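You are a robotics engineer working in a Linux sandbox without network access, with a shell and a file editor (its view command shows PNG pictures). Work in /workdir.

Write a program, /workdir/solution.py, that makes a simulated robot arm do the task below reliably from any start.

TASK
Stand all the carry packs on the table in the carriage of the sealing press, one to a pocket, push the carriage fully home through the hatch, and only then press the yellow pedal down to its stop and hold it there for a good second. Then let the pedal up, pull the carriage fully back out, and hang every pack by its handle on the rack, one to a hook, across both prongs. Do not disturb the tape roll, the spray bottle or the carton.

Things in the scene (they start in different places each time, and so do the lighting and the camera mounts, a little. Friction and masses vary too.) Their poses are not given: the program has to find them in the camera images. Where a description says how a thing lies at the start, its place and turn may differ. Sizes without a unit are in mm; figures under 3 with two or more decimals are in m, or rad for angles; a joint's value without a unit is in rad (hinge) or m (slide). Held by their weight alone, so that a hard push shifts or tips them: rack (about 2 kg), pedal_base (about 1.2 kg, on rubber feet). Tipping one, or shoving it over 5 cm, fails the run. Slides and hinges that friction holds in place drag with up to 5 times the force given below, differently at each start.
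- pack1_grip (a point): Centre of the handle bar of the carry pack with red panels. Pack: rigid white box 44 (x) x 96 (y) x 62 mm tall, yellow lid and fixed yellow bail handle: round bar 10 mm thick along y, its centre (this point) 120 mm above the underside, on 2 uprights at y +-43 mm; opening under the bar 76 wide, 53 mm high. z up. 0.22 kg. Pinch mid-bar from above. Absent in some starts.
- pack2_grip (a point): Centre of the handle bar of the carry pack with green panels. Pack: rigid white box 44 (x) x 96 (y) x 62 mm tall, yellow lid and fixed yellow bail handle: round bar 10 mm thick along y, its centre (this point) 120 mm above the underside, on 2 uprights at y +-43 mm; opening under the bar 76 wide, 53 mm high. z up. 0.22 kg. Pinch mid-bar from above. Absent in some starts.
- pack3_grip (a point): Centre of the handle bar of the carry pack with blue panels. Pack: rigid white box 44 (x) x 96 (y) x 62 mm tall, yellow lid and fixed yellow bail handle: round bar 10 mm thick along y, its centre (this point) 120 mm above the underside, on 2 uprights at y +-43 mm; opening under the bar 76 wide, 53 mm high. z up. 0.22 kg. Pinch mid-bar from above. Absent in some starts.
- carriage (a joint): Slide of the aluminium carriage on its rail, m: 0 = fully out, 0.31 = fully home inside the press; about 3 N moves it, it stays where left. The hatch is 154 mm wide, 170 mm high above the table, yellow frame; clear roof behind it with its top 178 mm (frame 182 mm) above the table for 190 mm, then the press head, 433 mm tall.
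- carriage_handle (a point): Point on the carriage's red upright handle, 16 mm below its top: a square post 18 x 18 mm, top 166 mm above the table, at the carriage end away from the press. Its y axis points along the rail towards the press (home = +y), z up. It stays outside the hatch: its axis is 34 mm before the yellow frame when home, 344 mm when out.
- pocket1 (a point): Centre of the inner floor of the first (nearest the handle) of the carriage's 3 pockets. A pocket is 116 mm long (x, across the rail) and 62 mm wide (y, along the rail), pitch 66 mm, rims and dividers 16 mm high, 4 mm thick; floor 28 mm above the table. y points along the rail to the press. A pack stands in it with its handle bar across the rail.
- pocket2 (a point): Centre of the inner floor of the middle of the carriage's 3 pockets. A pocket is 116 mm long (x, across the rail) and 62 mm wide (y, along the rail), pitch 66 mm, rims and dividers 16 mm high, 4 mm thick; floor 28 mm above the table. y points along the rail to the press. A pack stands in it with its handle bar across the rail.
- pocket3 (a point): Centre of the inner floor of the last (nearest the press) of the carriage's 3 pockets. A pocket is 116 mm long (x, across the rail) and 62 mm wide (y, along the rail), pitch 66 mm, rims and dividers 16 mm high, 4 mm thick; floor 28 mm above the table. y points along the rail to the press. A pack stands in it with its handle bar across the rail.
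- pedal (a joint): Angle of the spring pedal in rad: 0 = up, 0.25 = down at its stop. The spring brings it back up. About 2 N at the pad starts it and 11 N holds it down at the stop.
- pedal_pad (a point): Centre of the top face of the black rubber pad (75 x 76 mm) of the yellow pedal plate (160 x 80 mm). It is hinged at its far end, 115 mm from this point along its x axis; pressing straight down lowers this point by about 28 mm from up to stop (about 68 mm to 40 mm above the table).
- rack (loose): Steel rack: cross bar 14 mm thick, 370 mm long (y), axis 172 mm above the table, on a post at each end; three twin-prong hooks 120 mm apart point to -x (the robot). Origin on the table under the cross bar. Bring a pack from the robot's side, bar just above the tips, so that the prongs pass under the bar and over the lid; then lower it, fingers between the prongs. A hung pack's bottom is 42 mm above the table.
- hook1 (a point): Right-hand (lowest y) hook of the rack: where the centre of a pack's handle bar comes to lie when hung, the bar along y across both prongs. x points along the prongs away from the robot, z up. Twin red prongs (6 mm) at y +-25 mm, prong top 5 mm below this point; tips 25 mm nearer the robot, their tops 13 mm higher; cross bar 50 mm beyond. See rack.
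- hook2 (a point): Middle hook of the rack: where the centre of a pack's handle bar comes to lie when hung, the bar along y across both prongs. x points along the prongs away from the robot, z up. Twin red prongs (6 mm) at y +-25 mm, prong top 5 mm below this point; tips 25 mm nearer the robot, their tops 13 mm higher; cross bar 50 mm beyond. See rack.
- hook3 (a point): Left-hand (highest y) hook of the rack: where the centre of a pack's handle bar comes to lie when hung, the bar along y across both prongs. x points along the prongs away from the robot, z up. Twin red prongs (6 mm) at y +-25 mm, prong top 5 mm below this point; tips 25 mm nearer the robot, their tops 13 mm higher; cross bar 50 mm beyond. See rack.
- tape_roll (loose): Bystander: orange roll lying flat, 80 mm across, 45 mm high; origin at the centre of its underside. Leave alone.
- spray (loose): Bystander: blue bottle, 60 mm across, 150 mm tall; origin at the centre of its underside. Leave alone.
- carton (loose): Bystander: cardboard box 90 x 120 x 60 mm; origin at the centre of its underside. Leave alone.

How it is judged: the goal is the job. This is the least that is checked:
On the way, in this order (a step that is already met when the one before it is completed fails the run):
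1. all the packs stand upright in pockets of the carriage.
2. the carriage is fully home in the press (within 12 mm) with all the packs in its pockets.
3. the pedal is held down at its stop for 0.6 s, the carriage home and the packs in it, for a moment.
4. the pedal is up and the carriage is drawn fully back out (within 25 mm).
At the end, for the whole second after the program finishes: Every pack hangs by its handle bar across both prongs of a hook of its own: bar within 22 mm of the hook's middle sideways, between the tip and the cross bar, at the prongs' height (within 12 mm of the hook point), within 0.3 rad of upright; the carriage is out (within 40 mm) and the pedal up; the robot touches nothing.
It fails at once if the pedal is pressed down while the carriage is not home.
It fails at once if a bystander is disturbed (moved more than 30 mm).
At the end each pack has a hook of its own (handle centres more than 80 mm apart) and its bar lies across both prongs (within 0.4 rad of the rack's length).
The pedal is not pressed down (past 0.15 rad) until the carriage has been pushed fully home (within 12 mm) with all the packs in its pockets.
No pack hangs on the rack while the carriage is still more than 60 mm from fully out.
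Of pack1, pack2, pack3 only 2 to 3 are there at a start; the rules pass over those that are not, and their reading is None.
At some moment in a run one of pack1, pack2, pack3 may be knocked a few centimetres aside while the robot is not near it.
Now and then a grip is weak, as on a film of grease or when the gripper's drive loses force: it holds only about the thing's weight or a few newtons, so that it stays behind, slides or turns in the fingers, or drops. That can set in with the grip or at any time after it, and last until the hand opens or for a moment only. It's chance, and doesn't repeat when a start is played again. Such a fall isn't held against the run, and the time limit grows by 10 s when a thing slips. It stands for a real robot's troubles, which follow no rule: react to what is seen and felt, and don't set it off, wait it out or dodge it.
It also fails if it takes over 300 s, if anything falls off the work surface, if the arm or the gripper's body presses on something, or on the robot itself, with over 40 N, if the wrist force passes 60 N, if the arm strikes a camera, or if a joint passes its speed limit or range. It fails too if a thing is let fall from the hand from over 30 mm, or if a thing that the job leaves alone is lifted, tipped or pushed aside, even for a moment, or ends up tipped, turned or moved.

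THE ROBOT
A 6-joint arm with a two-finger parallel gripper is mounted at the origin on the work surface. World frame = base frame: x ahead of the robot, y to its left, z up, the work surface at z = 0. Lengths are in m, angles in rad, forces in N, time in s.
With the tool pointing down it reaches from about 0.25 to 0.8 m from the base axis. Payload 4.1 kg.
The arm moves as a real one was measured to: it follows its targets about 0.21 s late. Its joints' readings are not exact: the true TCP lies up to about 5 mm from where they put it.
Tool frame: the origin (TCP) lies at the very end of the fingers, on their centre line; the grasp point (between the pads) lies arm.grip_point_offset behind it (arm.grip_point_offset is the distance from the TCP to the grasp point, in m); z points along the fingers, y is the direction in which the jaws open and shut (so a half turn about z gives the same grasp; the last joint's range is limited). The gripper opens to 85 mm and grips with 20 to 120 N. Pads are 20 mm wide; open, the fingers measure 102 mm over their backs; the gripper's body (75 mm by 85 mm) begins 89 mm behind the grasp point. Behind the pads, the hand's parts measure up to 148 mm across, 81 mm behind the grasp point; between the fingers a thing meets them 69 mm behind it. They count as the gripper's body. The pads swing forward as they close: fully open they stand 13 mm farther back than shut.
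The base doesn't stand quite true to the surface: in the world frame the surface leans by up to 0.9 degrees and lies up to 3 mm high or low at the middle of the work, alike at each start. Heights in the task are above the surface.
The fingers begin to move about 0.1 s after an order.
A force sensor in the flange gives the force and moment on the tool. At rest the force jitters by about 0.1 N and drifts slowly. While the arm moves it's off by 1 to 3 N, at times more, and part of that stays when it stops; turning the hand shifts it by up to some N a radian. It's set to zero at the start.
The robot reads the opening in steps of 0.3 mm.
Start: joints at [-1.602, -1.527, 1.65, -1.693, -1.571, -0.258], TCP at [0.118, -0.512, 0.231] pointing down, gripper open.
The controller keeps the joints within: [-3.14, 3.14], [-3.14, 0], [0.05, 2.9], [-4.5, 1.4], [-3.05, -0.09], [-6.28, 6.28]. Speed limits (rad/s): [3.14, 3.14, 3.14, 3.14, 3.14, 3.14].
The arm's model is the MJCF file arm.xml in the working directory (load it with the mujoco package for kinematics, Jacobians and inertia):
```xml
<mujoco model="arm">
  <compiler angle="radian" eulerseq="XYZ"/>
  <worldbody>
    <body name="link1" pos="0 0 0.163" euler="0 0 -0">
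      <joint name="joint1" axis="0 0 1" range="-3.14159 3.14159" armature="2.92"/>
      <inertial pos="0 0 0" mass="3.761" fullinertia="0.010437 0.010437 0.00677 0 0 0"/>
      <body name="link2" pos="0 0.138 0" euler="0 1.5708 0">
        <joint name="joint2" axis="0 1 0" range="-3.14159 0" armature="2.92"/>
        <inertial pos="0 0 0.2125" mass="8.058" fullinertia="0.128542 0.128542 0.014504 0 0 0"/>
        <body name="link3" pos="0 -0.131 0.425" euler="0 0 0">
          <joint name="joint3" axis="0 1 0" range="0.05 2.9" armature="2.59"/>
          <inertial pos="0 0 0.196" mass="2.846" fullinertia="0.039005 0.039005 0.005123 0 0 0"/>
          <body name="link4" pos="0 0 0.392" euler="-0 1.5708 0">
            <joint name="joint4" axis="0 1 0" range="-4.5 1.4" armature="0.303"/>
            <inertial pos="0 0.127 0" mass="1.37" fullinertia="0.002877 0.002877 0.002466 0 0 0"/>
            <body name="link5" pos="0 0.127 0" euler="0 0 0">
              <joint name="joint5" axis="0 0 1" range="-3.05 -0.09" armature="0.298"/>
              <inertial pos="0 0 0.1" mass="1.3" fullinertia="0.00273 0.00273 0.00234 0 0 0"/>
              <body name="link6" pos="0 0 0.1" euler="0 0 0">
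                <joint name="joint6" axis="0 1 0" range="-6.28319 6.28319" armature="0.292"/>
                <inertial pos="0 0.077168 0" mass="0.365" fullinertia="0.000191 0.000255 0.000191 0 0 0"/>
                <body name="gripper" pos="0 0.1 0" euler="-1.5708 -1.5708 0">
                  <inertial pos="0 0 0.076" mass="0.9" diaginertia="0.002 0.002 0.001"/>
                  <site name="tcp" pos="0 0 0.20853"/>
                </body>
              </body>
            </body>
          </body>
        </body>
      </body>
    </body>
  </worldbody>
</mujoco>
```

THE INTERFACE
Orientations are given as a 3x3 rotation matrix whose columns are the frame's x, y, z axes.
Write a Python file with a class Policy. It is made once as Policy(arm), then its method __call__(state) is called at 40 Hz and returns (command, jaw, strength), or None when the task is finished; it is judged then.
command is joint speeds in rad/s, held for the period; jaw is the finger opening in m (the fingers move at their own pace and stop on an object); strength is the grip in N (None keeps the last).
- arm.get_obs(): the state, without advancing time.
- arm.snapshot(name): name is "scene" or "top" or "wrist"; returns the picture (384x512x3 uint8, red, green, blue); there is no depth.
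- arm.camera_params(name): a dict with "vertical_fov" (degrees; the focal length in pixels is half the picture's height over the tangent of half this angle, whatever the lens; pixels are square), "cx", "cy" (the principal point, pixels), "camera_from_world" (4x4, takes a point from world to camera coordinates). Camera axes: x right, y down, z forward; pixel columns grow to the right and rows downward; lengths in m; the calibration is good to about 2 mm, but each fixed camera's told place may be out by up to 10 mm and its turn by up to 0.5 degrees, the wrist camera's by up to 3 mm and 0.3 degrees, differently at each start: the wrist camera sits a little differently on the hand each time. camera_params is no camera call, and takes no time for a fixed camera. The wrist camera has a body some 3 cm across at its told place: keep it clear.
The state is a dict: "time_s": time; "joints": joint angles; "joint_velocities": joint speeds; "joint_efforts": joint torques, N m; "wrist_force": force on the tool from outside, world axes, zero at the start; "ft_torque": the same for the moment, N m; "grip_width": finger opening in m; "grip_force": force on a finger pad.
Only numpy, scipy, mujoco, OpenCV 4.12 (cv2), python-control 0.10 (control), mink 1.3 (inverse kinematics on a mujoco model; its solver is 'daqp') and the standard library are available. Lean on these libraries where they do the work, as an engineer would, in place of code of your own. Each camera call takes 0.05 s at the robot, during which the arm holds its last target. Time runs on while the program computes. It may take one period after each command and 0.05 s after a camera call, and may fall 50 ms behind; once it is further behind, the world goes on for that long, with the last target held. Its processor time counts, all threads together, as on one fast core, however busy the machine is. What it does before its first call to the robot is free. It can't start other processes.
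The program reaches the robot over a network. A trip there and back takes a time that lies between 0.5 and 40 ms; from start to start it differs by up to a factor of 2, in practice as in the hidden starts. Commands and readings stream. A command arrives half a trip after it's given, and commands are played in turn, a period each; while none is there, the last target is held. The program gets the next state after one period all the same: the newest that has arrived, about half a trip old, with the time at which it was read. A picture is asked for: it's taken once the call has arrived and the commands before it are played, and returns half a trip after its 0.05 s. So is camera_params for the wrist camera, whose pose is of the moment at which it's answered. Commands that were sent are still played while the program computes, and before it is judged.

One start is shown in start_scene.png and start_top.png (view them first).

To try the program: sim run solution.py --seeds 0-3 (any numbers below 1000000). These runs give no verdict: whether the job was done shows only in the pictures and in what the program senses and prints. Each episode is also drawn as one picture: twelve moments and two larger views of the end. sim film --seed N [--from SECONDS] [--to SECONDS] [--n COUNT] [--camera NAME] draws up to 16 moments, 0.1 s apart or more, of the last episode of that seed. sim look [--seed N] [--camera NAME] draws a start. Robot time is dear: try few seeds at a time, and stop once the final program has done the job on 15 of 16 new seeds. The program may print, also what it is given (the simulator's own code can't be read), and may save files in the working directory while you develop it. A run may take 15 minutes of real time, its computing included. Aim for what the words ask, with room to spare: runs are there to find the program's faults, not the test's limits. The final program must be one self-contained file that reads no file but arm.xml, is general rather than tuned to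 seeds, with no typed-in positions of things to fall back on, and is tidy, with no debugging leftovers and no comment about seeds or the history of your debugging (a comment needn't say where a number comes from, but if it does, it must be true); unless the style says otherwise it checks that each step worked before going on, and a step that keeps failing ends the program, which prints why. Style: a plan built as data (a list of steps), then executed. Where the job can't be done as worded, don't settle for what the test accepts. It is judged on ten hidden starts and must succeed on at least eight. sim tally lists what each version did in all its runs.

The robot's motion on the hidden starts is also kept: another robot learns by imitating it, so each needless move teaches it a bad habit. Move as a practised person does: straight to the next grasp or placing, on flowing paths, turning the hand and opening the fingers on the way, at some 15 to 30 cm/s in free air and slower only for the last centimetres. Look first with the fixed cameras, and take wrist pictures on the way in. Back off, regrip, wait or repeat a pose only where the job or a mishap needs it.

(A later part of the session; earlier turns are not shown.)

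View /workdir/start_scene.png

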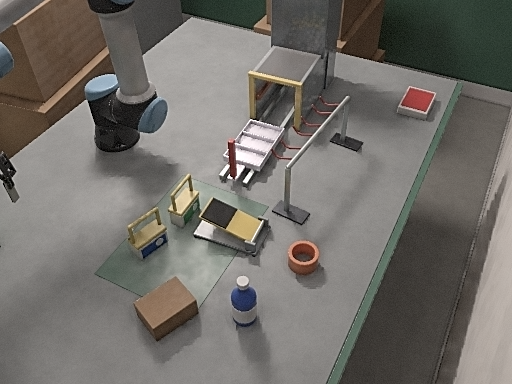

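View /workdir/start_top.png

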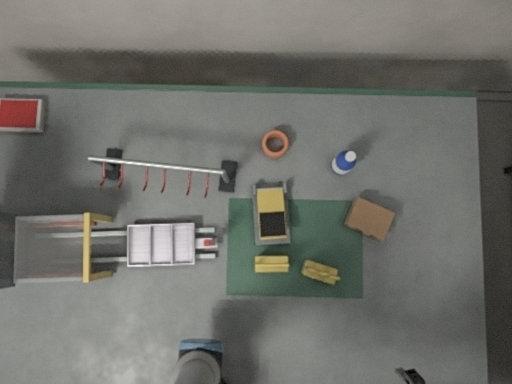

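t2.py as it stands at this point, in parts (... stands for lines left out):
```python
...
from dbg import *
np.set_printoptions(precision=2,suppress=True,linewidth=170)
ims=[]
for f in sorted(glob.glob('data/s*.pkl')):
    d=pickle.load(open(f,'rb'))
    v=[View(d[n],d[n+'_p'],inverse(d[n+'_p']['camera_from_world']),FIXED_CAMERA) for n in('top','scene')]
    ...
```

```bash
cd /workdir; python - <<'E'
s=open('part1.py').read()
s=s.replace('FRAME = [box("yellow"','FRAME = [box("amber"').replace('box("yellow", (-0.095','box("amber", (-0.095').replace('box("yellow", (0.078','box("amber", (0.078').replace('box("yellow", (0.040, 0.112)','box("amber", (0.040, 0.112)')
s=s.replace('''LEVELS = {"yellow": (0.06, 0.17), "red": (0.03, 0.13), "brown": (0.08, 0.16),
          "blue": (0.15, 0.35), "dark": (-2.30, -2.20)}''','''LEVELS = {"yellow": (0.05, 0.16), "amber": (0.04, 0.12), "red": (0.03, 0.13), "brown": (0.08, 0.16),
          "blue": (0.15, 0.35), "dark": (-2.32, -2.24)}''')
s=s.replace('''- 0.5 * abs(r - g)) / (np.maximum(r, g) + 40),
''','''- 0.35 * abs(r - g)) / (np.maximum(r, g) + 40),
                "amber": lambda: (np.minimum(r, g) - b) / (r + 40),
''').replace('''colour in ("yellow", "red") else''','''colour in ("yellow", "amber", "red") else''')
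s=s.replace("    SC.append(round(score,2))\n","").replace("SC=[]\n","")
s=s[:s.index("class Scene:")]+'''class Scene:
    """What is known of the things on the table, and of the job's progress."""

    def __init__(self, top, side):
        self.pedal = detect(top, "pedal", PEDAL, np.arange(-0.9, 1, 0.15))
        self.rack = detect(top, "rack", RACK, np.arange(-0.48, 0.5, 0.06))
        self.carton = detect(top, "carton", CARTON, np.arange(12) * np.pi / 12, needed=False)
        self.spray = detect(top, "spray bottle", SPRAY, [0], least=0.1, needed=False)
        plate = Body([box(None, (-0.05, 0.12), both(0.045), (0.04, 0.075))], self.pedal.pose)
        self.packs = []
        while len(self.packs) < 3:
            pack = detect(top, "second pack", PACK, np.arange(-8, 8) * np.pi / 16, [plate, *self.packs],
                          least=0.55, needed=len(self.packs) < 2)
            if pack is None:
                break
            self.packs.append(pack)
        frame = detect(top, "hatch", FRAME, np.arange(-0.5, 0.55, 0.1),
                       [plate, *self.packs, *filter(None, [self.carton])])
        carriage = Body(CARRIAGE, top.search(POST, frame.pose, [0], 0.07, [self.rack])[1])
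        carriage.pose = carriage.prior = rail_between(carriage.pose, frame.pose)[0]

        # Correct the two fixed cameras until they agree on where everything is.
        bodies = [frame, carriage, self.pedal, self.rack, *self.packs]
        whole = [part._replace(points=apply(body.pose, part.points)) for body in bodies
                 for part in body.shape if part.colour in ("yellow", "amber", "red")]
        shift = side.search(whole, np.eye(4), [0], 0.04)[1][:3, 3]
        side.pose = twisted(side.pose, np.r_[-shift, 0, 0, 0])
        adjust(bodies, [top, side], reaches=(4, 3, 3, 2, 2, 2))
        self.cameras = {"top": top.pose, "scene": side.pose}
        self.rack_as_first_seen = self.rack.pose

        handle, slide = rail_between(carriage.pose, frame.pose)
        self.press = Body(FRAME, handle @ pose((0, -slide, 0)))
        self.slide = 0.0
        self.move_carriage(slide)
        self.sealed = False

    def move_carriage(self, slide):
        """Note the carriage's new place on its rail; the packs in it go along."""
        shift = np.r_[(slide - self.slide) * self.press.pose[:3, 1], 0, 0, 0]
        for pack in self.packs:
            if self.seated(pack, "pocket") is not None:
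                pack.pose = twisted(pack.pose, shift)
        self.slide = slide
        self.press.shape = FRAME + [part._replace(points=part.points + (0, slide, 0)) for part in CARRIAGE]

    def carriage(self):
        return self.press.pose @ pose((0, self.slide, 0))

    def seat(self, kind, index):
        """The pose of a pack that stands in a pocket or hangs on a hook."""
        return self.carriage() @ POCKETS[index] if kind == "pocket" else self.rack.pose @ HOOKS[index]

    def seated(self, pack, kind):
        """The index of the pocket or hook that a pack sits in properly, or None."""
        limits, most_lean = {"pocket": ((0.014, 0.015, 0.009), 0.12), "hook": ((0.035, 0.016, 0.012), 0.25)}[kind]
        for index in range(3):
            relative = inverse(self.seat(kind, index)) @ pack.pose
            if (np.all(abs(apply(relative, BAR) - BAR) < limits) and abs(relative[0, 1]) < 0.25
                    and lean(relative) < most_lean):
                return index
        return None

    def others(self, *excepted):
        """The bodies that may hide, or be mistaken for, those excepted."""
        return [body for body in (*self.packs, self.pedal) if body not in excepted]

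    def solids(self, excepted=None):
        things = [("press", self.press), ("rack", self.rack), ("pedal", self.pedal), ("carton", self.carton),
                  ("spray", self.spray), *(("pack", pack) for pack in self.packs)]
        placed = [(name, body.pose) for name, body in things if body and body is not excepted]
        placed += [("carriage", self.carriage()), ("robot", np.eye(4))]
        return np.array([upright_box(T, ranges) for name, T in placed for ranges in SOLIDS[name]])
'''
s=s.replace('''class Scene:''','''def rail_between(carriage, frame):
    """The carriage's pose, turned to face the hatch, and how far it is slid in."""
    rail = apply(frame, (0, HATCH, 0)) - carriage[:3, 3]
    x, y, _ = apply(inverse(TABLE), carriage[:3, 3])
    return on_table(x, y, np.arctan2(-rail[0], rail[1])), HATCH - np.linalg.norm(rail)


class Scene:''').replace("STROKE = 0.310\n","STROKE, HATCH = 0.310, 0.344\n")
s=s.replace('''    "pack": [(both(0.023), both(0.049), (0, 0.063)), (both(0.005), both(0.048), (0, 0.125))],''','''    "robot": [(both(0.15), both(0.15), (0, 0.5))],
    "pack": [(both(0.023), both(0.049), (0, 0.063)), (both(0.005), both(0.048), (0.063, 0.125))],''')
open('part1.py','w').write(s)
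E
cat > part2.py <<'E'


# ---------------------------------------------------------------- paths
# A hand pose is written as six numbers: the TCP's x, y, z, the yaw of the tool's x axis (the side
# on which the wrist camera sits), and the tilt from pointing down about the world's x and y.

TURN_ARM = 0.13     # m of travel that one radian of turning counts for
METRIC = np.array([1, 1, 1, TURN_ARM, 2 * TURN_ARM, 2 * TURN_ARM])
POINT_DOWN = np.diag([1.0, -1, -1, 1])

# The hand's parts around the TCP with the yaw at 0, above the fingers.
HAND_SOLIDS = [(both(0.020), both(0.060), (0.050, 0.110)), ((-0.04, 0.085), both(0.045), (0.110, 0.300))]
CARRIED_SOLIDS = [SOLIDS["pack"][0], (both(0.005), both(0.048), (0.115, 0.125)),
                  *((both(0.005), y + np.array(both(0.005)), (0.063, 0.120)) for y in both(0.043))]


def tool_pose(x):
    return pose(x[:3], (x[4], x[5], 0)) @ pose(rotvec=(0, 0, x[3])) @ POINT_DOWN


def coordinates(T, near_yaw):
    axis = np.cross(UP, -T[:3, 2])
    tilt = axis * np.arctan2(np.linalg.norm(axis), -T[2, 2]) / max(np.linalg.norm(axis), 1e-9)
    level = pose(rotvec=-tilt) @ T
    yaw = np.arctan2(level[1, 0], level[0, 0])
    return np.r_[T[:3, 3], near_yaw + (yaw - near_yaw + np.pi) % (2 * np.pi) - np.pi, tilt[:2]]


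def raised(x, by):
    return x + np.r_[0, 0, by, 0, 0, 0]


def backed(x, by):
    """The hand pose x drawn back along the fingers."""
    return x - np.r_[by * tool_pose(x)[:3, 2], 0, 0, 0]


def upright_box(T, ranges):
    """The upright box around a posed box: its centre, half sizes and yaw."""
    axis = T[:2, np.argmin(abs(T[2, :3]))]
    yaw = np.arctan2(axis[1], axis[0])
    turn = pose(rotvec=(0, 0, yaw))
    corners = apply(turn.T @ T, list(itertools.product(*ranges)))
    low, high = corners.min(axis=0), corners.max(axis=0)
    return np.r_[apply(turn, (low + high) / 2), (high - low) / 2, yaw]


def gaps(path, moving, still):
    """For each hand pose, the gap from each box that moves with it to each still box; below 0 on overlap."""
    x, y, z, yaw = (path[..., i, None, None] for i in range(4))
    a, b = moving.T[:, :, None], still.T
    dx = x + np.cos(yaw) * a[0] - np.sin(yaw) * a[1] - b[0]
    dy = y + np.sin(yaw) * a[0] + np.cos(yaw) * a[1] - b[1]
    cos, sin = abs(np.cos(yaw + a[6] - b[6])), abs(np.sin(yaw + a[6] - b[6]))
    gap = abs(z + a[2] - b[2]) - a[5] - b[5]
    for angle, own, other in ((yaw + a[6], a, b), (b[6], b, a)):
        c, s = np.cos(angle), np.sin(angle)
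        gap = np.maximum(gap, abs(c * dx + s * dy) - own[3] - cos * other[3] - sin * other[4])
        gap = np.maximum(gap, abs(c * dy - s * dx) - own[4] - sin * other[3] - cos * other[4])
    return gap.reshape(*path.shape[:-1], -1)


def arc_length(path):
    return np.r_[0, np.cumsum(np.linalg.norm(np.diff(path, axis=0) * METRIC, axis=1))]


def resample(path, count):
    along = arc_length(path)
    return np.array([np.interp(np.linspace(0, along[-1], count), along, c) for c in np.transpose(path)]).T


def relax(path, moving, still, margin, floor):
    """Pull a path short and smooth, clear of the still boxes and above the floor, its ends staying put.

    A generator, so that the arm's commands keep flowing meanwhile; it returns the path.
    """
    count = int(np.clip(arc_length(path)[-1] / 0.014, 8, 44))
    path = resample(path, count)
    near = gaps(path, moving, still).reshape(count, len(moving), -1).min(axis=(0, 1)) < 0.09
    still = still[near] if near.any() else still[:1]
    first, second = (np.diff(np.eye(count), n, axis=0) for n in (1, 2))
    elastic = np.kron(first.T @ first + 12 * second.T @ second, np.eye(4))
    nudges = np.vstack([np.zeros(6), 1e-4 * np.eye(6)[:4] / METRIC])[:, None]
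    for iteration in range(24):
        if iteration == 12:
            path = resample(path, count)
        gap = gaps(path + nudges, moving, still)
        gap = np.concatenate([gap, (path + nudges)[..., 2:3] - floor + margin], axis=-1)
        slope = (gap[1:] - gap[0]) / 1e-4
        short = np.maximum(margin - gap[0], 0)
        weight = np.where(short > 0, 1 + 30 * np.minimum(short / margin, 1) ** 2, 0)
        H = elastic + np.diag(np.full(4 * count, 0.004))
        for k, block in enumerate(np.einsum("ikp,kp,jkp->kij", slope, weight, slope)):
            H[4 * k:4 * k + 4, 4 * k:4 * k + 4] += block
        g = np.einsum("ikp,kp->ki", slope, weight * short).ravel() - elastic @ (path * METRIC)[:, :4].ravel()
        step = np.linalg.solve(H[4:-4, 4:-4], g[4:-4]).reshape(-1, 4)
        step *= min(1, 0.012 * 0.88 ** iteration / max(abs(step).max(), 1e-9))
        path[1:-1, :4] += step / METRIC[:4]
        if iteration % 8 == 7:
            yield
    return path


def best_route(sketches, moving, still, margin, floor):
    """Relax the sketched paths in turn until one is roomy. Returns the best and its clearance."""
    best = None
    for sketch in sketches:
        path = yield from relax(np.array(sketch), moving, still, margin, floor)
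        path = resample(path, 80)
        room = gaps(path, moving, still).min(axis=1)
        lack = max(min(room[0], room[-1], margin) - 0.003 - room.min(), 0)
        cost = arc_length(path)[-1] + 15 * lack + (room.min() < 0.002)
        if best is None or cost < best[0]:
            best = cost, path, room
        if lack == 0:
            break
    return best[1:]


# ---------------------------------------------------------------- the arm

class Hand:
    """Turns a moving aim, a hand pose, into smooth joint speeds."""

    SMOOTHING = np.hanning(18)[1:-1] / np.hanning(18).sum()
    LEAD = 0.083    # s of the servo's lag that is made up for

    def __init__(self):
        self.model = mujoco.MjModel.from_xml_path("arm.xml")
        self.data = mujoco.MjData(self.model)
        self.jaw, self.strength = 0.085, GRIP

    def start(self, joints):
        self.reference, self.target = joints.copy(), joints.copy()
        self.settle(coordinates(self.forward(joints), 0))

    def forward(self, joints):
        self.data.qpos[:] = joints
        mujoco.mj_kinematics(self.model, self.data)
        T = np.eye(4)
        T[:3, :3], T[:3, 3] = self.data.site_xmat[0].reshape(3, 3), self.data.site_xpos[0]
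        return T

    def solve(self, x, joints, rounds=2):
        goal, J = tool_pose(x), np.zeros((6, 6))
        for _ in range(rounds):
            error = twist_between(self.forward(joints), goal)
            mujoco.mj_comPos(self.model, self.data)
            mujoco.mj_jacSite(self.model, self.data, J[:3], J[3:], 0)
            step = J.T @ np.linalg.solve(J @ J.T + 1e-4 * np.eye(6), error)
            joints = np.clip(joints + step / max(1, 3 * abs(step).max()),
                             self.model.jnt_range[:, 0] + 0.03, self.model.jnt_range[:, 1] - 0.03)
        return joints

    def settle(self, x):
        """Drop the motion still to come and stay at the pose x."""
        self.aim, self.smoothed, self.give = x, x, np.zeros(3)
        self.trail = deque([x] * len(self.SMOOTHING), len(self.SMOOTHING))
        self.reference = self.solve(x, self.reference)

    def command(self):
        self.trail.append(self.aim)
        self.smoothed = self.SMOOTHING @ np.array(self.trail) + np.r_[self.give, 0, 0, 0]
        joints = self.solve(self.smoothed, self.reference)
        speeds = (joints + self.LEAD * (joints - self.reference) / PERIOD - self.target) / PERIOD
        speeds /= max(1, abs(speeds).max() / 2.6)
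        self.reference, self.target = joints, self.target + speeds * PERIOD
        return speeds, self.jaw, self.strength


# ---------------------------------------------------------------- the plan

GRIP = 28.0                         # N on a pack's bar
FREE_SPEED, CARRY_SPEED = 0.28, 0.22
ALONG, ACROSS = -np.pi / 2, 0.0     # hand yaws for a bar along and across the rail
MOST_TRIES = 5

Step = namedtuple("Step", "action pack slot", defaults=(None, None))


def make_plan(scene, held):
    """The steps that lead from the present state of the scene to the end of the job."""
    kind = "hook" if scene.sealed else "pocket"
    seats = [scene.seated(pack, kind) if pack is not held else None for pack in scene.packs]
    todo = [pack for pack, seat in zip(scene.packs, seats) if seat is None]
    free = [index for index in range(3) if index not in seats]
    along = {pack: apply(inverse(scene.press.pose), pack.pose[:3, 3])[1] for pack in todo}
    plan = []

    def transfer(packs, slots, action):
        for pack, slot in sorted(zip(packs, slots), key=lambda pair: pair[0] is not held):
            if pack is not held:
                plan.append(Step("pick", pack))
            plan.append(Step(action, pack, slot))

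    if not scene.sealed:
        # The nearest pack goes first, to the farthest pocket, so that none stands in another's way.
        packs, pockets = sorted(todo, key=along.get, reverse=True), free[:len(todo)][::-1]
        if todo and scene.slide > 0.06:
            plan.append(Step("pull"))
        transfer(packs, pockets, "load")
        if todo or scene.slide < STROKE - 0.006:
            plan.append(Step("push"))
        plan += [Step("seal"), Step("pull")]
        seats = {**dict(zip(scene.packs, seats)), **dict(zip(packs, pockets))}
        along = {pack: POCKETS[seat][1, 3] for pack, seat in seats.items()}
        todo, free, held = scene.packs, range(3), None
    elif scene.slide > 0.02:
        plan.append(Step("pull"))

    # The packs keep their order on the rack, and go first from the end that has the room to turn.
    packs = sorted(todo, key=along.get)
    hooks = apply(inverse(scene.press.pose) @ scene.rack.pose, [hook[:3, 3] for hook in HOOKS])
    cramped = np.maximum(0.19 - hooks[:, 0], 0) * (hooks[:, 1] > HATCH - 0.07)
    slots = min(itertools.combinations(free, len(packs)),
                key=lambda c: sum(abs(hooks[i, 1] - along[p]) + 10 * cramped[i] for p, i in zip(packs, c)))
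    order = -1 if sum(hooks[i, 1] - along[p] for p, i in zip(packs, slots)) > 0 else 1
    transfer(packs[::order], slots[::order], "hang")
    return plan + [Step("finish")]


# ---------------------------------------------------------------- carrying it out

class Policy:
    """Each step and each of its parts is a generator that yields once a control period."""

    def __init__(self, arm):
        cv2.setNumThreads(1)
        self.arm, self.hand = arm, Hand()
        self.job = self.run()
        self.forces = deque(maxlen=20)
        self.held = None
        self.mount_checked = False

    def __call__(self, state):
        self.state = state
        self.forces.append(state["wrist_force"])
        try:
            next(self.job)
        except StopIteration:
            return None
        return self.hand.command()

    def run(self):
        self.hand.start(self.state["joints"])
        self.lens = self.arm.camera_params("wrist")
        self.mount = inverse(self.tool()) @ inverse(self.lens["camera_from_world"])
        try:
            self.scene = Scene(self.fixed_view("top"), self.fixed_view("scene"))
        except Mishap as why:
            print(f"Stopped: {why}.")
            return
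        failures = Counter()
        plan = make_plan(self.scene, self.held)
        while plan:
            step = plan.pop(0)
            try:
                yield from getattr(self, step.action)(step)
            except Mishap as why:
                print(f"{self.state['time_s']:.1f} s: {step.action} failed: {why}.")
                failures[step[:2]] += 1
                try:
                    if failures[step[:2]] >= MOST_TRIES:
                        raise Mishap(f"{step.action} failed {MOST_TRIES} times, last because {why}")
                    yield from self.recover(step)
                except Mishap as fatal:
                    print(f"Stopped: {fatal}.")
                    return
                plan = make_plan(self.scene, self.held)
        print(f"Done: {len(self.scene.packs)} packs sealed and hung.")

    # ------------------------------------------------------------ senses

    def tool(self):
        return self.hand.forward(self.state["joints"])

    def here(self):
        return coordinates(self.tool(), self.hand.aim[3])

    def jolt(self):
        """The change in the wrist force over the last third of a second."""
        return self.forces[-1] - np.median(list(self.forces)[:12], axis=0)

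    def fixed_view(self, name):
        params = self.arm.camera_params(name)
        return View(self.arm.snapshot(name), params, inverse(params["camera_from_world"]), FIXED_CAMERA)

    def wrist_view(self):
        """A wrist picture, posed as the arm was when it was taken, with the hand's own parts blanked."""
        before = self.state
        image = self.arm.snapshot("wrist")
        states = before, self.arm.get_obs()
        joints = CubicHermiteSpline(*([s[key] for s in states] for key in ("time_s", "joints", "joint_velocities")))
        tool = self.hand.forward(joints(states[1]["time_s"] - 0.05))
        self.state = states[1]
        view = View(image, self.lens, tool @ self.mount)
        view.tool = tool
        half = self.state["grip_width"] / 2
        tip = 0.003 - 0.013 * (half / 0.0425) ** 2
        for side in (-1, 1):
            for part in (box(None, both(0.013), side * (half + np.array([-0.002, 0.011])), (-0.07, tip)),
                         box(None, both(0.016), side * (half + np.array([0, 0.022])), (-0.07, tip - 0.038))):
                fill(view.blind, view.hull(part, tool)[1])
        view.blind[int(272 + 600 * half):] = 1
        return view

    # ------------------------------------------------------------ moving

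    def watch(self):
        if self.held and self.state["grip_width"] < 0.005:
            raise Mishap("the pack slipped from the fingers")
        if np.linalg.norm(self.jolt()) > 9:
            self.hand.settle(self.here())
            raise Mishap("the hand met something")

    def follow(self, path, speed, watch=None):
        """Lead the aim along a path, at one speed or at a speed for each of its poses."""
        path = np.array([self.hand.aim, *path])
        speeds = np.broadcast_to(speed, len(path) - 1)
        times = np.r_[0, np.cumsum(np.diff(arc_length(path)) / speeds)]
        for t in np.linspace(0, times[-1], max(round(times[-1] / PERIOD), 1) + 1)[1:]:
            self.hand.aim = np.array([np.interp(t, times, column) for column in path.T])
            yield
            (watch or self.watch)()

    def wait(self, seconds, until=lambda: False, watch=None):
        for _ in range(round(seconds / PERIOD)):
            if until():
                return
            yield
            (watch or self.watch)()

    def arrive(self, within):
        yield from self.wait(1.0, lambda: np.linalg.norm((self.here() - self.hand.aim) * METRIC) < within)

    def feel(self, path, speeds, direction, force, watch=None):
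        """Follow a path until something resists along direction. Returns whether it did."""
        motion = itertools.chain(self.follow(path, speeds, watch or (lambda: None)), self.wait(0.4, watch=lambda: None))
        for _ in motion:
            if -self.jolt() @ direction > force:
                self.hand.settle(self.here())
                return True
            yield
        return False

    def hand_solids(self):
        half = max(self.hand.jaw, 0.010) / 2 + 0.009
        solids = [upright_box(np.eye(4), ranges) for ranges in [(both(0.011), both(half), (0, 0.05)), *HAND_SOLIDS]]
        if self.held:
            solids += [upright_box(POINT_DOWN @ self.in_hand, ranges) for ranges in CARRIED_SOLIDS]
        return np.array(solids)

    def travel(self, goal, on_the_way=None):
        """Arc over to a pose above the next target. The arm trails the aim, so it is still on its way in."""
        start = self.hand.aim
        rise = min(0.035, 0.3 * np.linalg.norm(goal[:2] - start[:2]))
        top = max(start[2], goal[2]) + rise
        sketches = [[start, raised(start, z - start[2]), raised(goal, z - goal[2]), goal] for z in (top, 0.26)]
        above = raised(goal, rise)
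        path, _ = yield from best_route([sketch[:-1] + [above] for sketch in sketches], self.hand_solids(),
                                        self.scene.solids(), 0.025, min(start[2], goal[2]))
        if on_the_way:
            point, look = on_the_way
            k = np.argmin(np.linalg.norm(path[:, :2] - point[:2], axis=1))
            yield from self.follow(path[:k + 1], FREE_SPEED)
            look()
            path = path[k:]
        yield from self.follow([*path, goal], np.r_[np.full(len(path), FREE_SPEED), 0.13])

    def close(self, strength, meanwhile=()):
        """Shut the fingers until they stop. Returns the opening."""
        self.hand.jaw, self.hand.strength = 0.0, strength
        widths = deque(maxlen=4)
        for tick in range(60):
            yield
            widths.append(self.state["grip_width"])
            if tick > 8 and np.ptp(widths) < 0.0007:
                break
        return widths[-1]

    def let_go(self, opening, rise):
        """Open the fingers and draw them off what they held."""
        width = self.state["grip_width"]
        self.hand.jaw, self.held = opening, None
        yield from self.wait(0.6, lambda: self.state["grip_width"] > width + 0.005, lambda: None)
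        self.forces.extend([self.forces[-1]] * 20)
        yield from self.follow([backed(self.hand.aim, rise)], 0.18)

    # ------------------------------------------------------------ packs

    def pinch_pose(self, T, near_yaw):
        """The hand pose that pinches the middle of the bar of a pack at T."""
        options = [coordinates(T @ pose(BAR - (0, 0, self.arm.grip_point_offset), (0, 0, turn)) @ POINT_DOWN, near_yaw)
                   for turn in both(np.pi / 2)]
        return min(options, key=lambda x: abs(x[3] - near_yaw))

    def sight_pack(self, view, pack):
        """Find a pack in a wrist picture, at or near where it was. Returns whether it was found."""
        others = self.scene.others(pack)
        for radius, turns in ((0.022, [0]), (0.08, np.arange(-5, 6) * 0.16)):
            T, agreement = locate(view, PACK, pack.pose, others, radius, turns)
            if agreement > 0.7:
                pack.pose = T
                return True
        return False

    def pick(self, step):
        pack, scene = step.pack, self.scene
        in_pocket = scene.seated(pack, "pocket") is not None
        self.hand.jaw = 0.040 if in_pocket else 0.052
        yaw = ACROSS if in_pocket else (ALONG + ACROSS) / 2 - 0.4
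        for _ in range(3):
            expected = self.pinch_pose(pack.pose, yaw)
            yield from self.travel(backed(expected, 0.050))
            if not self.sight_pack(self.wrist_view(), pack):
                yield from self.arrive(0.005)
                if not self.sight_pack(self.wrist_view(), pack):
                    raise Mishap("the pack is not where it was")
            grasp = self.pinch_pose(pack.pose, expected[3])
            if np.linalg.norm((grasp - expected) * METRIC) < 0.025:
                break
            yaw = grasp[3]
        yield from self.follow([backed(grasp, 0.036), backed(grasp, 0.010), grasp], [0.15, 0.13, 0.08])
        yield from self.arrive(0.012)
        width = yield from self.close(GRIP)
        if not 0.006 < width < 0.014:
            raise Mishap(f"the fingers closed to {1000 * width:.0f} mm, not on the bar")
        self.held = pack
        self.in_hand = inverse(tool_pose(grasp)) @ pack.pose

    def sight_held(self, view):
        """Measure how the pack sits in the fingers; the first sight also checks the camera's mount."""
        bar = view.tool @ self.in_hand @ pose(BAR)
        shape = [part._replace(points=part.points - BAR) for part in PACK]
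        body = Body(shape, bar, np.array([0.01, 0.01, 1e-6, 1e-6, 1e-6, 0.01]))
        adjust([body], [view], self.scene.others(self.held), reaches=(10, 6, 4, 3))
        seen = inverse(view.tool) @ body.pose @ pose(-BAR)
        agreement = view.agreement(body, self.scene.others(self.held))
        sideways = apply(seen, BAR)[1]
        if not self.mount_checked and agreement > 0.7 and abs(sideways) < 0.006:
            self.mount_checked = True
            self.mount = pose((0, -sideways, 0)) @ self.mount
            view.pose = view.prior = view.tool @ self.mount
            seen = pose((0, -sideways, 0)) @ seen
        if agreement > 0.7:
            self.in_hand = seen
        self.held.pose = view.tool @ self.in_hand

    def sight_fixture(self, view, body, radius=0.018):
        """Refine the pose of the press, rack or pedal, if a wrist picture shows enough of it."""
        others = self.scene.others(body)
        T, agreement = locate(view, body.shape, body.pose, others, radius,
                              freedom=np.array([0.01, 0.01, 1e-6, 1e-6, 1e-6, 0.005]))
        if agreement > 0.5:
            body.pose = T
        return agreement > 0.5

    def hold_pose(self, seat, near_yaw):
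        """The hand pose that puts the held pack at seat, either way round."""
        options = [coordinates(seat @ pose(rotvec=(0, 0, turn)) @ inverse(self.in_hand), near_yaw)
                   for turn in (0, np.pi)]
        return min(options, key=lambda x: abs(x[3] - near_yaw))

    def carry(self, goal, entry):
        """Plan a low path for the held pack to a pose above its seat, coming by way of entry."""
        start = self.hand.aim
        lowest = np.min(height(apply(self.tool() @ self.in_hand, PACK[-1].points)))
        start = raised(start, 0.055 - lowest) if lowest < 0.055 else start
        start[4:] = goal[4:]
        side = np.r_[self.scene.press.pose[:3, 0], 0, 0, 0]
        sketches = []
        for offset in (0.0, -0.11, 0.11):
            sketches.append([start, 0.75 * start + 0.25 * entry + offset * side * 0.8,
                             0.2 * start + 0.8 * entry + offset * side, entry, goal])
        sketches.append([start, raised(start, 0.31 - start[2]), raised(entry, 0.31 - entry[2]), entry, goal])
        path, room = yield from best_route(sketches, self.hand_solids(), self.scene.solids(self.held),
                                           0.022, min(start[2], goal[2]))
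        if room.min() < 0.001:
            raise Mishap("there is no room to bring the pack to its place")
        speeds = gaussian_filter1d(np.clip(0.03 + 11 * room, 0.05, CARRY_SPEED), 3, mode="nearest")
        return path, speeds

    def place(self, kind, slot, fixture, yaw, lift, entry):
        """Carry the held pack to a seat, checking both on the way in, set it down and let it go."""
        pack, scene = self.held, self.scene
        seat = self.hold_pose(scene.seat(kind, slot), yaw)
        goal = raised(seat, lift)
        path, speeds = yield from self.carry(goal, goal + np.r_[entry, 0, 0, 0])
        left = arc_length(path)[-1] - arc_length(path)
        k = np.searchsorted(-left, -np.linalg.norm(entry) - 0.005)
        yield from self.follow(path[:k + 1], speeds[:k + 1])
        view = self.wrist_view()
        self.sight_held(view)
        if not self.sight_fixture(view, fixture):
            raise Mishap(f"the {kind} cannot be made out")
        correction = self.hold_pose(scene.seat(kind, slot), yaw) - seat
        seat = seat + correction
        yield from self.follow(path[k:] + correction, speeds[k:])
        landed = yield from self.feel([raised(seat, lift - 0.004), raised(seat, 0.004), raised(seat, -0.005)],
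                                      [0.03, 0.06, 0.014], -UP, 3.5, self.watch_grip)
        above = self.here()[2] - seat[2]
        if above > 0.008 or not landed:
            raise Mishap(f"the pack did not come down in its {kind}")
        pack.pose = self.tool() @ self.in_hand
        yield from self.let_go(0.034, 0.048)
        if not self.sight_pack(self.wrist_view(), pack) or scene.seated(pack, kind) != slot:
            raise Mishap(f"the pack does not sit in its {kind}")

    def watch_grip(self):
        if self.state["grip_width"] < 0.005:
            raise Mishap("the grip was lost")

    def load(self, step):
        yield from self.place("pocket", step.slot, self.scene.press, ACROSS, 0.030, np.zeros(3))

    def hang(self, step):
        yield from self.place("hook", step.slot, self.scene.rack, ALONG, 0.028, -0.048 * self.scene.rack.pose[:3, 0])

    # ------------------------------------------------------------ carriage and pedal

    def handle_pose(self):
        return coordinates(self.scene.carriage() @ pose(POST_GRIP, (0, 0, ALONG)) @ POINT_DOWN, ALONG)

    def look_at_rack(self):
        """Where on a trip past the rack to take a picture of it, and what to do with it."""
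        rack = self.scene.rack
        return rack.pose[:3, 3], lambda: self.sight_fixture(self.wrist_view(), rack)

    def sight_handle(self, view):
        """Measure the carriage's place on its rail. Returns how far it is beside the rail's line."""
        scene = self.scene
        T, agreement = locate(view, POST, scene.carriage(), scene.packs, 0.04, freedom=np.r_[STANDING[:5], 1e-6])
        if agreement < 0.5:
            raise Mishap("the carriage's handle cannot be made out")
        beside, slide, _ = apply(inverse(scene.press.pose), T[:3, 3])
        scene.move_carriage(slide)
        return beside * scene.press.pose[:3, 0]

    def slide_to(self, end, on_the_way=None):
        """Take the carriage by its handle and run it up against one of its end stops."""
        scene, hand = self.scene, self.hand
        hand.jaw = 0.050
        yield from self.travel(raised(self.handle_pose(), 0.055), on_the_way)
        beside = self.sight_handle(self.wrist_view())
        grasp = self.handle_pose() + np.r_[beside, 0, 0, 0]
        yield from self.follow([raised(grasp, 0.042), raised(grasp, 0.010), grasp], [0.15, 0.13, 0.08])
        yield from self.arrive(0.010)
        rest = np.mean(list(self.forces)[-6:], axis=0)
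        width = yield from self.close(25)
        if not 0.014 < width < 0.023:
            raise Mishap(f"the fingers closed to {1000 * width:.0f} mm, not on the handle")
        hand.strength = 45
        begun = scene.slide
        rail = scene.press.pose[:3, 1]
        direction = rail * np.sign(end - begun)

        def ease():
            """Give way to forces across the rail."""
            scene.move_carriage(begun + (self.tool()[:3, 3] - grasp[:3]) @ rail)
            force = self.forces[-1] - rest
            across = force - (force @ rail) * rail
            hand.give += 0.00025 * PERIOD * (across - np.clip(across, -3, 3))
            if self.state["grip_width"] < 0.012:
                raise Mishap("the handle slipped from the fingers")
            if np.linalg.norm(force) > 38:
                hand.settle(self.here())
                raise Mishap("the carriage is stuck")

        stop = grasp + np.r_[(end - begun) * rail, 0, 0, 0]
        offsets = np.minimum([0.030, 0.006, -0.009], abs(end - begun))
        path = [stop - np.r_[d * direction, 0, 0, 0] for d in offsets]
        yield from self.follow(path[:1], 0.19, ease)
        stopped = yield from self.feel(path[1:], [0.07, 0.012], direction, 8, ease)
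        yield from self.let_go(0.044, 0.058)
        self.sight_handle(self.wrist_view())
        if not stopped or abs(scene.slide - end) > 0.007:
            raise Mishap("the carriage is not at its end stop")

    def push(self, step):
        yield from self.slide_to(STROKE)

    def pull(self, step):
        yield from self.slide_to(0.0, self.look_at_rack())

    def seal(self, step):
        scene, hand = self.scene, self.hand

        def over(point, gap):
            return np.r_[apply(scene.pedal.pose, point) + gap * UP, ALONG, 0, 0]

        hand.jaw = 0.0
        yield from self.travel(over(PAD_UP, 0.040), self.look_at_rack())
        if not self.sight_fixture(self.wrist_view(), scene.pedal):
            raise Mishap("the pedal cannot be made out")
        rest = np.median(self.forces, axis=0)[2]

        def pressing():
            return self.forces[-1][2] - rest

        motion = self.follow([over(PAD_UP, 0.010), over(PAD_DOWN, 0.004), over(PAD_DOWN, -0.008)],
                             [0.12, 0.06, 0.008], lambda: None)
        for _ in motion:
            if pressing() > 16:
                break
            yield
        hand.settle(hand.smoothed)
        held = 0.0
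        for _ in range(round(4 / PERIOD)):
            hand.give += 0.0002 * PERIOD * (pressing() - 20) * UP
            down = abs(self.here()[2] - over(PAD_DOWN, 0)[2]) < 0.006 and pressing() > 15
            held = held + PERIOD if down else 0.0
            if held > 1.25:
                break
            yield
        hand.settle(hand.smoothed)
        yield from self.follow([over(PAD_UP, 0.0), over(PAD_UP, 0.035)], [0.10, 0.2], lambda: None)
        self.forces.extend([self.forces[-1]] * 20)
        if held <= 1.25:
            raise Mishap("the pedal did not stay down at its stop")
        scene.sealed = True

    def finish(self, step):
        yield from self.follow([raised(self.hand.aim, 0.03)], 0.18)
        yield from self.arrive(0.003)

    def recover(self, step):
        raise Mishap("no recovery yet")
        yield
E
cat > dev.py <<'E'
import sys,os,pickle
sys.path.insert(0,'/workdir')
import numpy as np, solution as S
np.set_printoptions(precision=4,suppress=True,linewidth=200)
LOC=[];ol=S.locate
def loc(view,shape,guess,*a,**k):
    T,ag=ol(view,shape,guess,*a,**k)
    name='pack' if shape is S.PACK else 'rack' if shape is S.RACK else 'post' if shape is S.POST else 'pedal' if shape is S.PEDAL else 'press'
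    LOC.append((len(PICS)-1,name,shape,guess,T,ag))
    NOTES.append(f"   pic{len(PICS)-1} {name} ag={ag:.2f} d={(S.twist_between(guess,T)*1e3).round(1)}")
    return T,ag
S.locate=loc
PICS=[];NOTES=[]
ob=S.best_route
def br(*a):
    p,r=yield from ob(*a);NOTES.append(f"   route len={S.arc_length(p)[-1]:.2f} room={r.min()*1e3:.0f} ends={r[0]*1e3:.0f},{r[-1]*1e3:.0f} zmax={p[:,2].max():.3f}");return p,r
S.best_route=br
S.print=lambda m:(print(m),NOTES.append(m))
class Policy(S.Policy):
    def __init__(s,arm):
        super().__init__(arm);s.log=[];s.id=str(os.getpid());s.saved=0;s.n=0
        for n in('pick','load','hang','push','pull','seal','finish','recover'):
            def w(step,f=getattr(s,n),n=n):
                NOTES.append(f"{s.state['time_s']:.1f} {n} {s.scene.packs.index(step.pack) if step.pack else ''} {step.slot}")
                return f(step)
            setattr(s,n,w)
        s.f=open(f'/workdir/data/r_{s.id}.pkl','wb');print('id',s.id)
    def keep(s,v):
        PICS.append(1);pickle.dump(('pic',dict(t=s.state['time_s'],im=s.raw,pose=v.pose,blind=np.packbits(v.blind),focal=v.focal,centre=v.centre,tool=getattr(v,'tool',None))),s.f);return v
    def wrist_view(s):return s.keep(super().wrist_view())
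    def fixed_view(s,*a):return s.keep(super().fixed_view(*a))
    def sight_held(s,v):
        a=s.in_hand;m=s.mount;r=super().sight_held(v);LOC.append((len(PICS)-1,'held',S.PACK,v.tool@a,v.tool@s.in_hand,0))
        NOTES.append(f"   pic{len(PICS)-1} held d={(S.twist_between(a@S.pose(S.BAR),s.in_hand@S.pose(S.BAR))*1e3).round(1)} mount {(s.mount-m)[:3,3]*1e3}");return r
    def feel(s,path,*a):
        r=yield from super().feel(path,*a);NOTES.append(f"   {s.state['time_s']:.2f} feel {r} to-end={((s.here()-path[-1])[:3]*1e3).round(1)}");return r
    def __call__(s,st):
        if not hasattr(s,'raw'):
            s.raw=None;arm=s.arm;me=s
            class A:
                def __getattr__(_,k):return getattr(arm,k)
                def snapshot(_,n):me.raw=arm.snapshot(n);return me.raw
            s.arm=A()
        r=super().__call__(st)
        pickle.dump(('tick',(st,s.hand.aim,s.hand.jaw)),s.f)
        for l in LOC:pickle.dump(('loc',(*l[:2],[tuple(p) for p in l[2]],*l[3:])),s.f)
        for n in NOTES:pickle.dump(('note',n),s.f)
        LOC.clear();NOTES.clear();s.f.flush()
        return r
E
cat > rd.py <<'E'
import pickle,sys,numpy as np,cv2,collections
import solution as S
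from dbg import *
np.set_printoptions(precision=4,suppress=True,linewidth=200)
def load(i):
    R=collections.defaultdict(list)
    with open(f'data/r_{i}.pkl','rb') as f:
        while 1:
            try:k,v=pickle.load(f)
            except Exception:break
            R[k].append(v)
    return R
def view(p):
    v=S.View(p['im'],dict(vertical_fov=50,cx=0,cy=0),p['pose']);v.focal=p['focal'];v.centre=p['centre'];v.blind=np.unpackbits(p['blind']).reshape(384,512);v.tool=p['tool'];return v
def pics(R,idx,z=1,n=4):
    ims=[]
    for i in idx:
        im=draw(view(R['pic'][i]),[S.Body([S.Part(*p) for p in l[2]],l[4]) for l in R['loc'] if l[0]==i],2)
        im=cv2.resize(im,None,fx=z/2,fy=z/2,interpolation=cv2.INTER_AREA)
        cv2.putText(im,f"{i} {R['pic'][i]['t']:.1f}",(5,20),0,.6,(0,255,255),2);ims.append(im)
    cv2.imwrite('m.png',grid(ims,n))
def trace(R,a,b,k=1):
    h=S.Hand()
    for st,aim,jaw in [t for t in R['tick'] if a<=t[0]['time_s']<=b][::k]:
        print(f"{st['time_s']:.3f}",(h.forward(st['joints'])[:3,3]*1e3).round(1),(aim[:3]*1e3).round(1),st['wrist_force'].round(1),st['ft_torque'].round(2),round(st['grip_width']*1e3,1),round(st['grip_force'],1))
if __name__=='__main__':
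    R=load(sys.argv[1])
    if len(sys.argv)==2:print('\n'.join(R['note']))
    elif sys.argv[2]=='p':
        idx=eval(sys.argv[3]) if len(sys.argv)>3 else range(2,len(R['pic']));pics(R,idx,*((1,4) if len(idx)>6 else (1.5,2)))
    else:trace(R,float(sys.argv[2]),float(sys.argv[3]),int(sys.argv[4]) if len(sys.argv)>4 else 1)
E
cat part1.py part2.py > solution.py
cat > t.py <<'E'
import pickle,glob,time
import solution as P
from solution import *
from dbg import *
cv2.setNumThreads(1)
np.set_printoptions(precision=3,suppress=True,linewidth=170)
os_=View.search;SC=[]
def se(s,sh,g,turns,radius,*a,**k):
    r=os_(s,sh,g,turns,radius,*a,**k)
    if len(turns)==5 and abs(turns[0]+.04)<1e-6 or radius==.07:SC.append(round(r[0],2))
    return r
View.search=se;out={}
for f in sorted(glob.glob('data/s*.pkl')):
    d=pickle.load(open(f,'rb'));SC.clear()
    v=[View(d[n],d[n+'_p'],inverse(d[n+'_p']['camera_from_world']),FIXED_CAMERA) for n in('top','scene')]
    try:s=Scene(*v)
    except Mishap as e:print(f,e,SC);continue
    bs=[s.press,s.pedal,s.rack,*s.packs];out[f[5:8]]=s
    ag=np.array([[w.agreement(b,[o for o in bs if o is not b]) for b in bs] for w in v])
    h=apply(inverse(s.press.pose)@s.rack.pose,[(0,y,0) for y in(-.12,.12)])
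    print(f[5:9],SC,ag[:,0].round(2),ag[:,1:].min().round(2),round(s.slide,3),h[0,:2],h[1,:2],show(s.press.pose)[[0,1,5]])
pickle.dump(out,open('scenes.pkl','wb'))
E
python t.py
```

```text
s0_1 [0.69, 0.64, 0.91, 0.42, 0.83, 0.75, 0.81, 0.65, 0.69] [0.89 0.8 ] 0.82 0.009 [ 0.215 -0.054] [0.226 0.186] [0.42  0.054 0.067]
s10_ [0.67, 0.54, 0.88, 0.38, 0.8, 0.74, 0.7, 0.7, 0.75] [0.87 0.86] 0.77 0.018 [0.186 0.125] [0.173 0.365] [ 0.436 -0.057 -0.065]
s11_ [0.68, 0.72, 0.9, 0.34, 0.8, 0.72, 0.77, 0.69, 0.78] [0.93 0.81] 0.79 0.014 [0.231 0.025] [0.199 0.263] [ 0.437 -0.015 -0.05 ]
s12_ [0.79, 0.67, 0.88, 0.49, 0.85, 0.65, 0.7, 0.72, 0.84] [0.87 0.81] 0.68 0.006 [0.203 0.133] [0.162 0.37 ] [ 0.446 -0.092 -0.069]
s13_ [0.7, 0.55, 0.9, 0.32, 0.83, 0.8, 0.83, 0.64, 0.63] [0.91 0.8 ] 0.78 0.001 [0.207 0.006] [0.175 0.243] [ 0.437  0.044 -0.04 ]
s14_ [0.72, 0.62, 0.87, 0.34, 0.75, 0.68, 0.75, 0.71, 0.79] [0.88 0.78] 0.75 0.006 [0.229 0.019] [0.208 0.258] [ 0.433 -0.071 -0.021]
s15_ [0.74, 0.64, 0.88, 0.37, 0.78, 0.67, 0.65, 0.71, 0.8] [0.83 0.8 ] 0.6 0.023 [0.167 0.088] [0.184 0.328] [ 0.488 -0.075  0.072]
s16_ [0.64, 0.69, 0.84, 0.28, 0.8, 0.79, 0.45, 0.68, 0.76] [0.82 0.81] 0.81 0.02 [ 0.231 -0.02 ] [0.216 0.22 ] [ 0.431  0.029 -0.072]
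s17_ [0.7, 0.69, 0.9, 0.39, 0.81, 0.81, 0.81, 0.7, 0.8] [0.88 0.8 ] 0.8 0.023 [0.16  0.033] [0.175 0.272] [ 0.473 -0.057 -0.019]
s18_ [0.7, 0.67, 0.84, 0.36, 0.77, 0.73, 0.74, 0.7, 0.76] [0.89 0.79] 0.76 0.014 [0.214 0.005] [0.202 0.245] [0.419 0.01  0.004]
s19_ [0.71, 0.66, 0.87, 0.5, 0.83, 0.75, 0.79, 0.63, 0.7] [0.79 0.75] 0.8 0.036 [0.179 0.057] [0.162 0.296] [ 0.464  0.023 -0.069]
s1_1 [0.69, 0.64, 0.91, 0.45, 0.77, 0.68, 0.72, 0.73, 0.8] [0.88 0.82] 0.75 0.029 [0.195 0.161] [0.171 0.4  ] [ 0.423 -0.082 -0.088]
s20_ [0.77, 0.54, 0.91, 0.27, 0.77, 0.8, 0.79, 0.69, 0.7] [0.84 0.69] 0.75 0.021 [ 0.152 -0.053] [0.117 0.184] [ 0.475  0.03  -0.055]
s21_ [0.7, 0.66, 0.85, 0.29, 0.8, 0.81, 0.29, 0.71, 0.75] [0.95 0.87] 0.79 0.012 [0.199 0.137] [0.187 0.376] [ 0.437 -0.058 -0.067]
s22_ [0.72, 0.69, 0.88, 0.35, 0.78, 0.79, 0.77, 0.69, 0.76] [0.91 0.83] 0.77 0.024 [ 0.235 -0.   ] [0.21  0.239] [ 0.437 -0.048 -0.062]
s23_ [0.64, 0.69, 0.92, 0.38, 0.84, 0.74, 0.72, 0.69, 0.67] [0.91 0.72] 0.78 0.02 [0.169 0.04 ] [0.154 0.279] [ 0.464 -0.009  0.012]
s24_ [0.69, 0.7, 0.9, 0.41, 0.73, 0.67, 0.35, 0.67, 0.71] [0.9  0.85] 0.59 0.015 [ 0.155 -0.028] [0.184 0.21 ] [0.495 0.007 0.039]
s25_ [0.51, 0.67, 0.85, 0.09, 0.79, 0.79, 0.28, 0.7, 0.81] [0.91 0.87] 0.82 -0.001 [0.174 0.116] [0.181 0.356] [ 0.415 -0.061 -0.021]
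s26_ [0.41, 0.71, 0.9, 0.31, 0.75, 0.78, 0.73, 0.69, 0.74] [0.94 0.84] 0.75 0.036 [ 0.208 -0.001] [0.21  0.239] [ 0.453 -0.028 -0.017]
s27_ [0.71, 0.69, 0.9, 0.27, 0.8, 0.74, 0.37, 0.68, 0.73] [0.87 0.84] 0.68 -0.0 [0.142 0.051] [0.121 0.29 ] [ 0.49  -0.001 -0.066]
s28_ [0.72, 0.6, 0.89, 0.3, 0.84, 0.85, 0.32, 0.67, 0.76] [0.87 0.74] 0.69 0.031 [ 0.114 -0.007] [0.118 0.233] [ 0.491 -0.021  0.035]
s29_ [0.66, 0.7, 0.89, 0.35, 0.67, 0.74, 0.3, 0.67, 0.79] [0.85 0.82] 0.54 0.004 [0.206 0.064] [0.22  0.303] [ 0.438 -0.043 -0.019]
s2_1 [0.64, 0.63, 0.87, 0.48, 0.82, 0.86, 0.81, 0.68, 0.73] [0.91 0.76] 0.77 0.001 [0.208 0.028] [0.215 0.268] [ 0.429  0.016 -0.042]
s30_ [0.7, 0.67, 0.9, 0.49, 0.74, 0.81, 0.44, 0.66, 0.79] [0.87 0.86] 0.75 0.026 [0.19  0.082] [0.164 0.321] [ 0.483 -0.059 -0.004]
s31_ [0.66, 0.68, 0.91, 0.37, 0.78, 0.77, 0.29, 0.58, 0.7] [0.87 0.8 ] 0.74 0.023 [0.163 0.045] [0.137 0.284] [ 0.475 -0.011 -0.029]
s32_ [0.75, 0.69, 0.89, 0.34, 0.83, 0.77, 0.86, 0.71, 0.8] [0.92 0.83] 0.83 0.032 [ 0.223 -0.005] [0.229 0.235] [ 0.425 -0.016  0.018]
s33_ [0.7, 0.67, 0.91, 0.46, 0.83, 0.78, 0.41, 0.72, 0.67] [0.89 0.85] 0.69 0.02 [0.145 0.05 ] [0.146 0.29 ] [ 0.465 -0.035 -0.052]
s34_ [0.6, 0.68, 0.86, 0.15, 0.77, 0.63, 0.71, 0.67, 0.8] [0.92 0.83] 0.68 0.018 [0.137 0.045] [0.14  0.285] [ 0.49  -0.061  0.032]
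s35_ [0.54, 0.72, 0.85, 0.26, 0.78, 0.75, 0.64, 0.73, 0.8] [0.93 0.87] 0.57 0.025 [ 0.221 -0.001] [0.231 0.239] [ 0.423 -0.037 -0.002]
s36_ [0.64, 0.63, 0.89, 0.38, 0.73, 0.69, 0.64, 0.73, 0.72] [0.92 0.76] 0.65 0.001 [0.246 0.017] [0.248 0.257] [ 0.427 -0.049  0.074]
s37_ [0.68, 0.7, 0.9, 0.44, 0.77, 0.8, 0.27, 0.64, 0.79] [0.89 0.83] 0.75 0.01 [ 0.189 -0.002] [0.208 0.237] [ 0.451 -0.018  0.028]
s38_ [0.73, 0.71, 0.9, 0.32, 0.81, 0.77, 0.33, 0.71, 0.78] [0.9  0.83] 0.64 0.021 [0.187 0.096] [0.156 0.334] [ 0.444 -0.073 -0.026]
s39_ [0.67, 0.67, 0.87, 0.14, 0.75, 0.71, 0.69, 0.69, 0.78] [0.85 0.86] 0.71 0.037 [0.181 0.122] [0.185 0.362] [ 0.46  -0.076  0.022]
s3_1 [0.65, 0.63, 0.85, 0.29, 0.72, 0.76, 0.8, 0.71, 0.69] [0.86 0.78] 0.7 0.002 [0.133 0.009] [0.125 0.248] [0.476 0.001 0.033]
s40_ [0.68, 0.63, 0.86, 0.33, 0.79, 0.77, 0.81, 0.64, 0.73] [0.87 0.73] 0.76 0.026 [0.206 0.061] [0.178 0.299] [ 0.45  -0.035 -0.078]
s41_ [0.74, 0.68, 0.87, 0.09, 0.74, 0.74, 0.38, 0.69, 0.77] [0.91 0.85] 0.76 0.03 [ 0.164 -0.019] [0.185 0.22 ] [0.48  0.043 0.061]
s42_ [0.68, 0.67, 0.9, 0.48, 0.85, 0.86, 0.8, 0.69, 0.72] [0.91 0.85] 0.72 0.021 [0.188 0.07 ] [0.203 0.31 ] [ 0.437 -0.013  0.049]
s43_ [0.68, 0.58, 0.87, 0.14, 0.76, 0.7, 0.66, 0.69, 0.78] [0.88 0.81] 0.74 0.001 [ 0.154 -0.038] [0.179 0.2  ] [ 0.472 -0.014  0.033]
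s44_ [0.65, 0.63, 0.91, 0.31, 0.76, 0.77, 0.36, 0.68, 0.72] [0.82 0.79] 0.74 0.005 [0.192 0.039] [0.202 0.279] [ 0.44  -0.035  0.093]
s45_ [0.73, 0.69, 0.92, 0.41, 0.78, 0.8, 0.35, 0.7, 0.77] [0.88 0.73] 0.78 0.017 [ 0.167 -0.022] [0.182 0.218] [0.472 0.006 0.051]
s46_ [0.65, 0.61, 0.83, 0.47, 0.86, 0.83, 0.4, 0.64, 0.73] [0.93 0.74] 0.79 0.035 [0.136 0.017] [0.134 0.257] [ 0.473 -0.017  0.012]
s47_ [0.66, 0.68, 0.89, 0.34, 0.78, 0.75, 0.76, 0.7, 0.69] [0.93 0.76] 0.77 0.035 [0.203 0.007] [0.188 0.247] [ 0.446  0.04  -0.052]
s48_ [0.68, 0.73, 0.9, 0.38, 0.86, 0.73, 0.7, 0.69, 0.73] [0.8  0.83] 0.62 0.024 [0.18  0.001] [0.174 0.241] [ 0.471 -0.026  0.046]
s49_ [0.67, 0.67, 0.9, 0.27, 0.79, 0.79, 0.79, 0.67, 0.68] [0.92 0.84] 0.74 0.024 [0.125 0.032] [0.13  0.272] [ 0.479 -0.013  0.035]
s4_1 [0.69, 0.62, 0.89, 0.44, 0.77, 0.67, 0.74, 0.69, 0.78] [0.87 0.84] 0.63 0.021 [0.188 0.12 ] [0.183 0.36 ] [ 0.435 -0.064 -0.051]
s5_1 [0.78, 0.65, 0.89, 0.38, 0.65, 0.69, 0.36, 0.7, 0.72] [0.9  0.77] 0.73 0.023 [0.151 0.017] [0.115 0.255] [ 0.477 -0.046 -0.071]
s6_2 [0.76, 0.61, 0.87, 0.33, 0.81, 0.84, 0.35, 0.68, 0.7] [0.91 0.77] 0.81 0.035 [ 0.174 -0.007] [0.157 0.233] [ 0.478  0.02  -0.017]
s7_2 [0.71, 0.69, 0.85, 0.36, 0.81, 0.78, 0.77, 0.68, 0.69] [0.88 0.78] 0.66 0.01 [0.225 0.011] [0.2   0.249] [ 0.435 -0.001 -0.029]
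s8_2 [0.68, 0.68, 0.91, 0.34, 0.83, 0.76, 0.76, 0.67, 0.67] [0.87 0.79] 0.78 0.033 [0.221 0.012] [0.251 0.25 ] [ 0.437 -0.016  0.047]
s9_2 [0.71, 0.67, 0.9, 0.44, 0.81, 0.69, 0.76, 0.69, 0.77] [0.86 0.65] 0.67 0.026 [0.134 0.063] [0.163 0.301] [ 0.471 -0.057  0.035]
```

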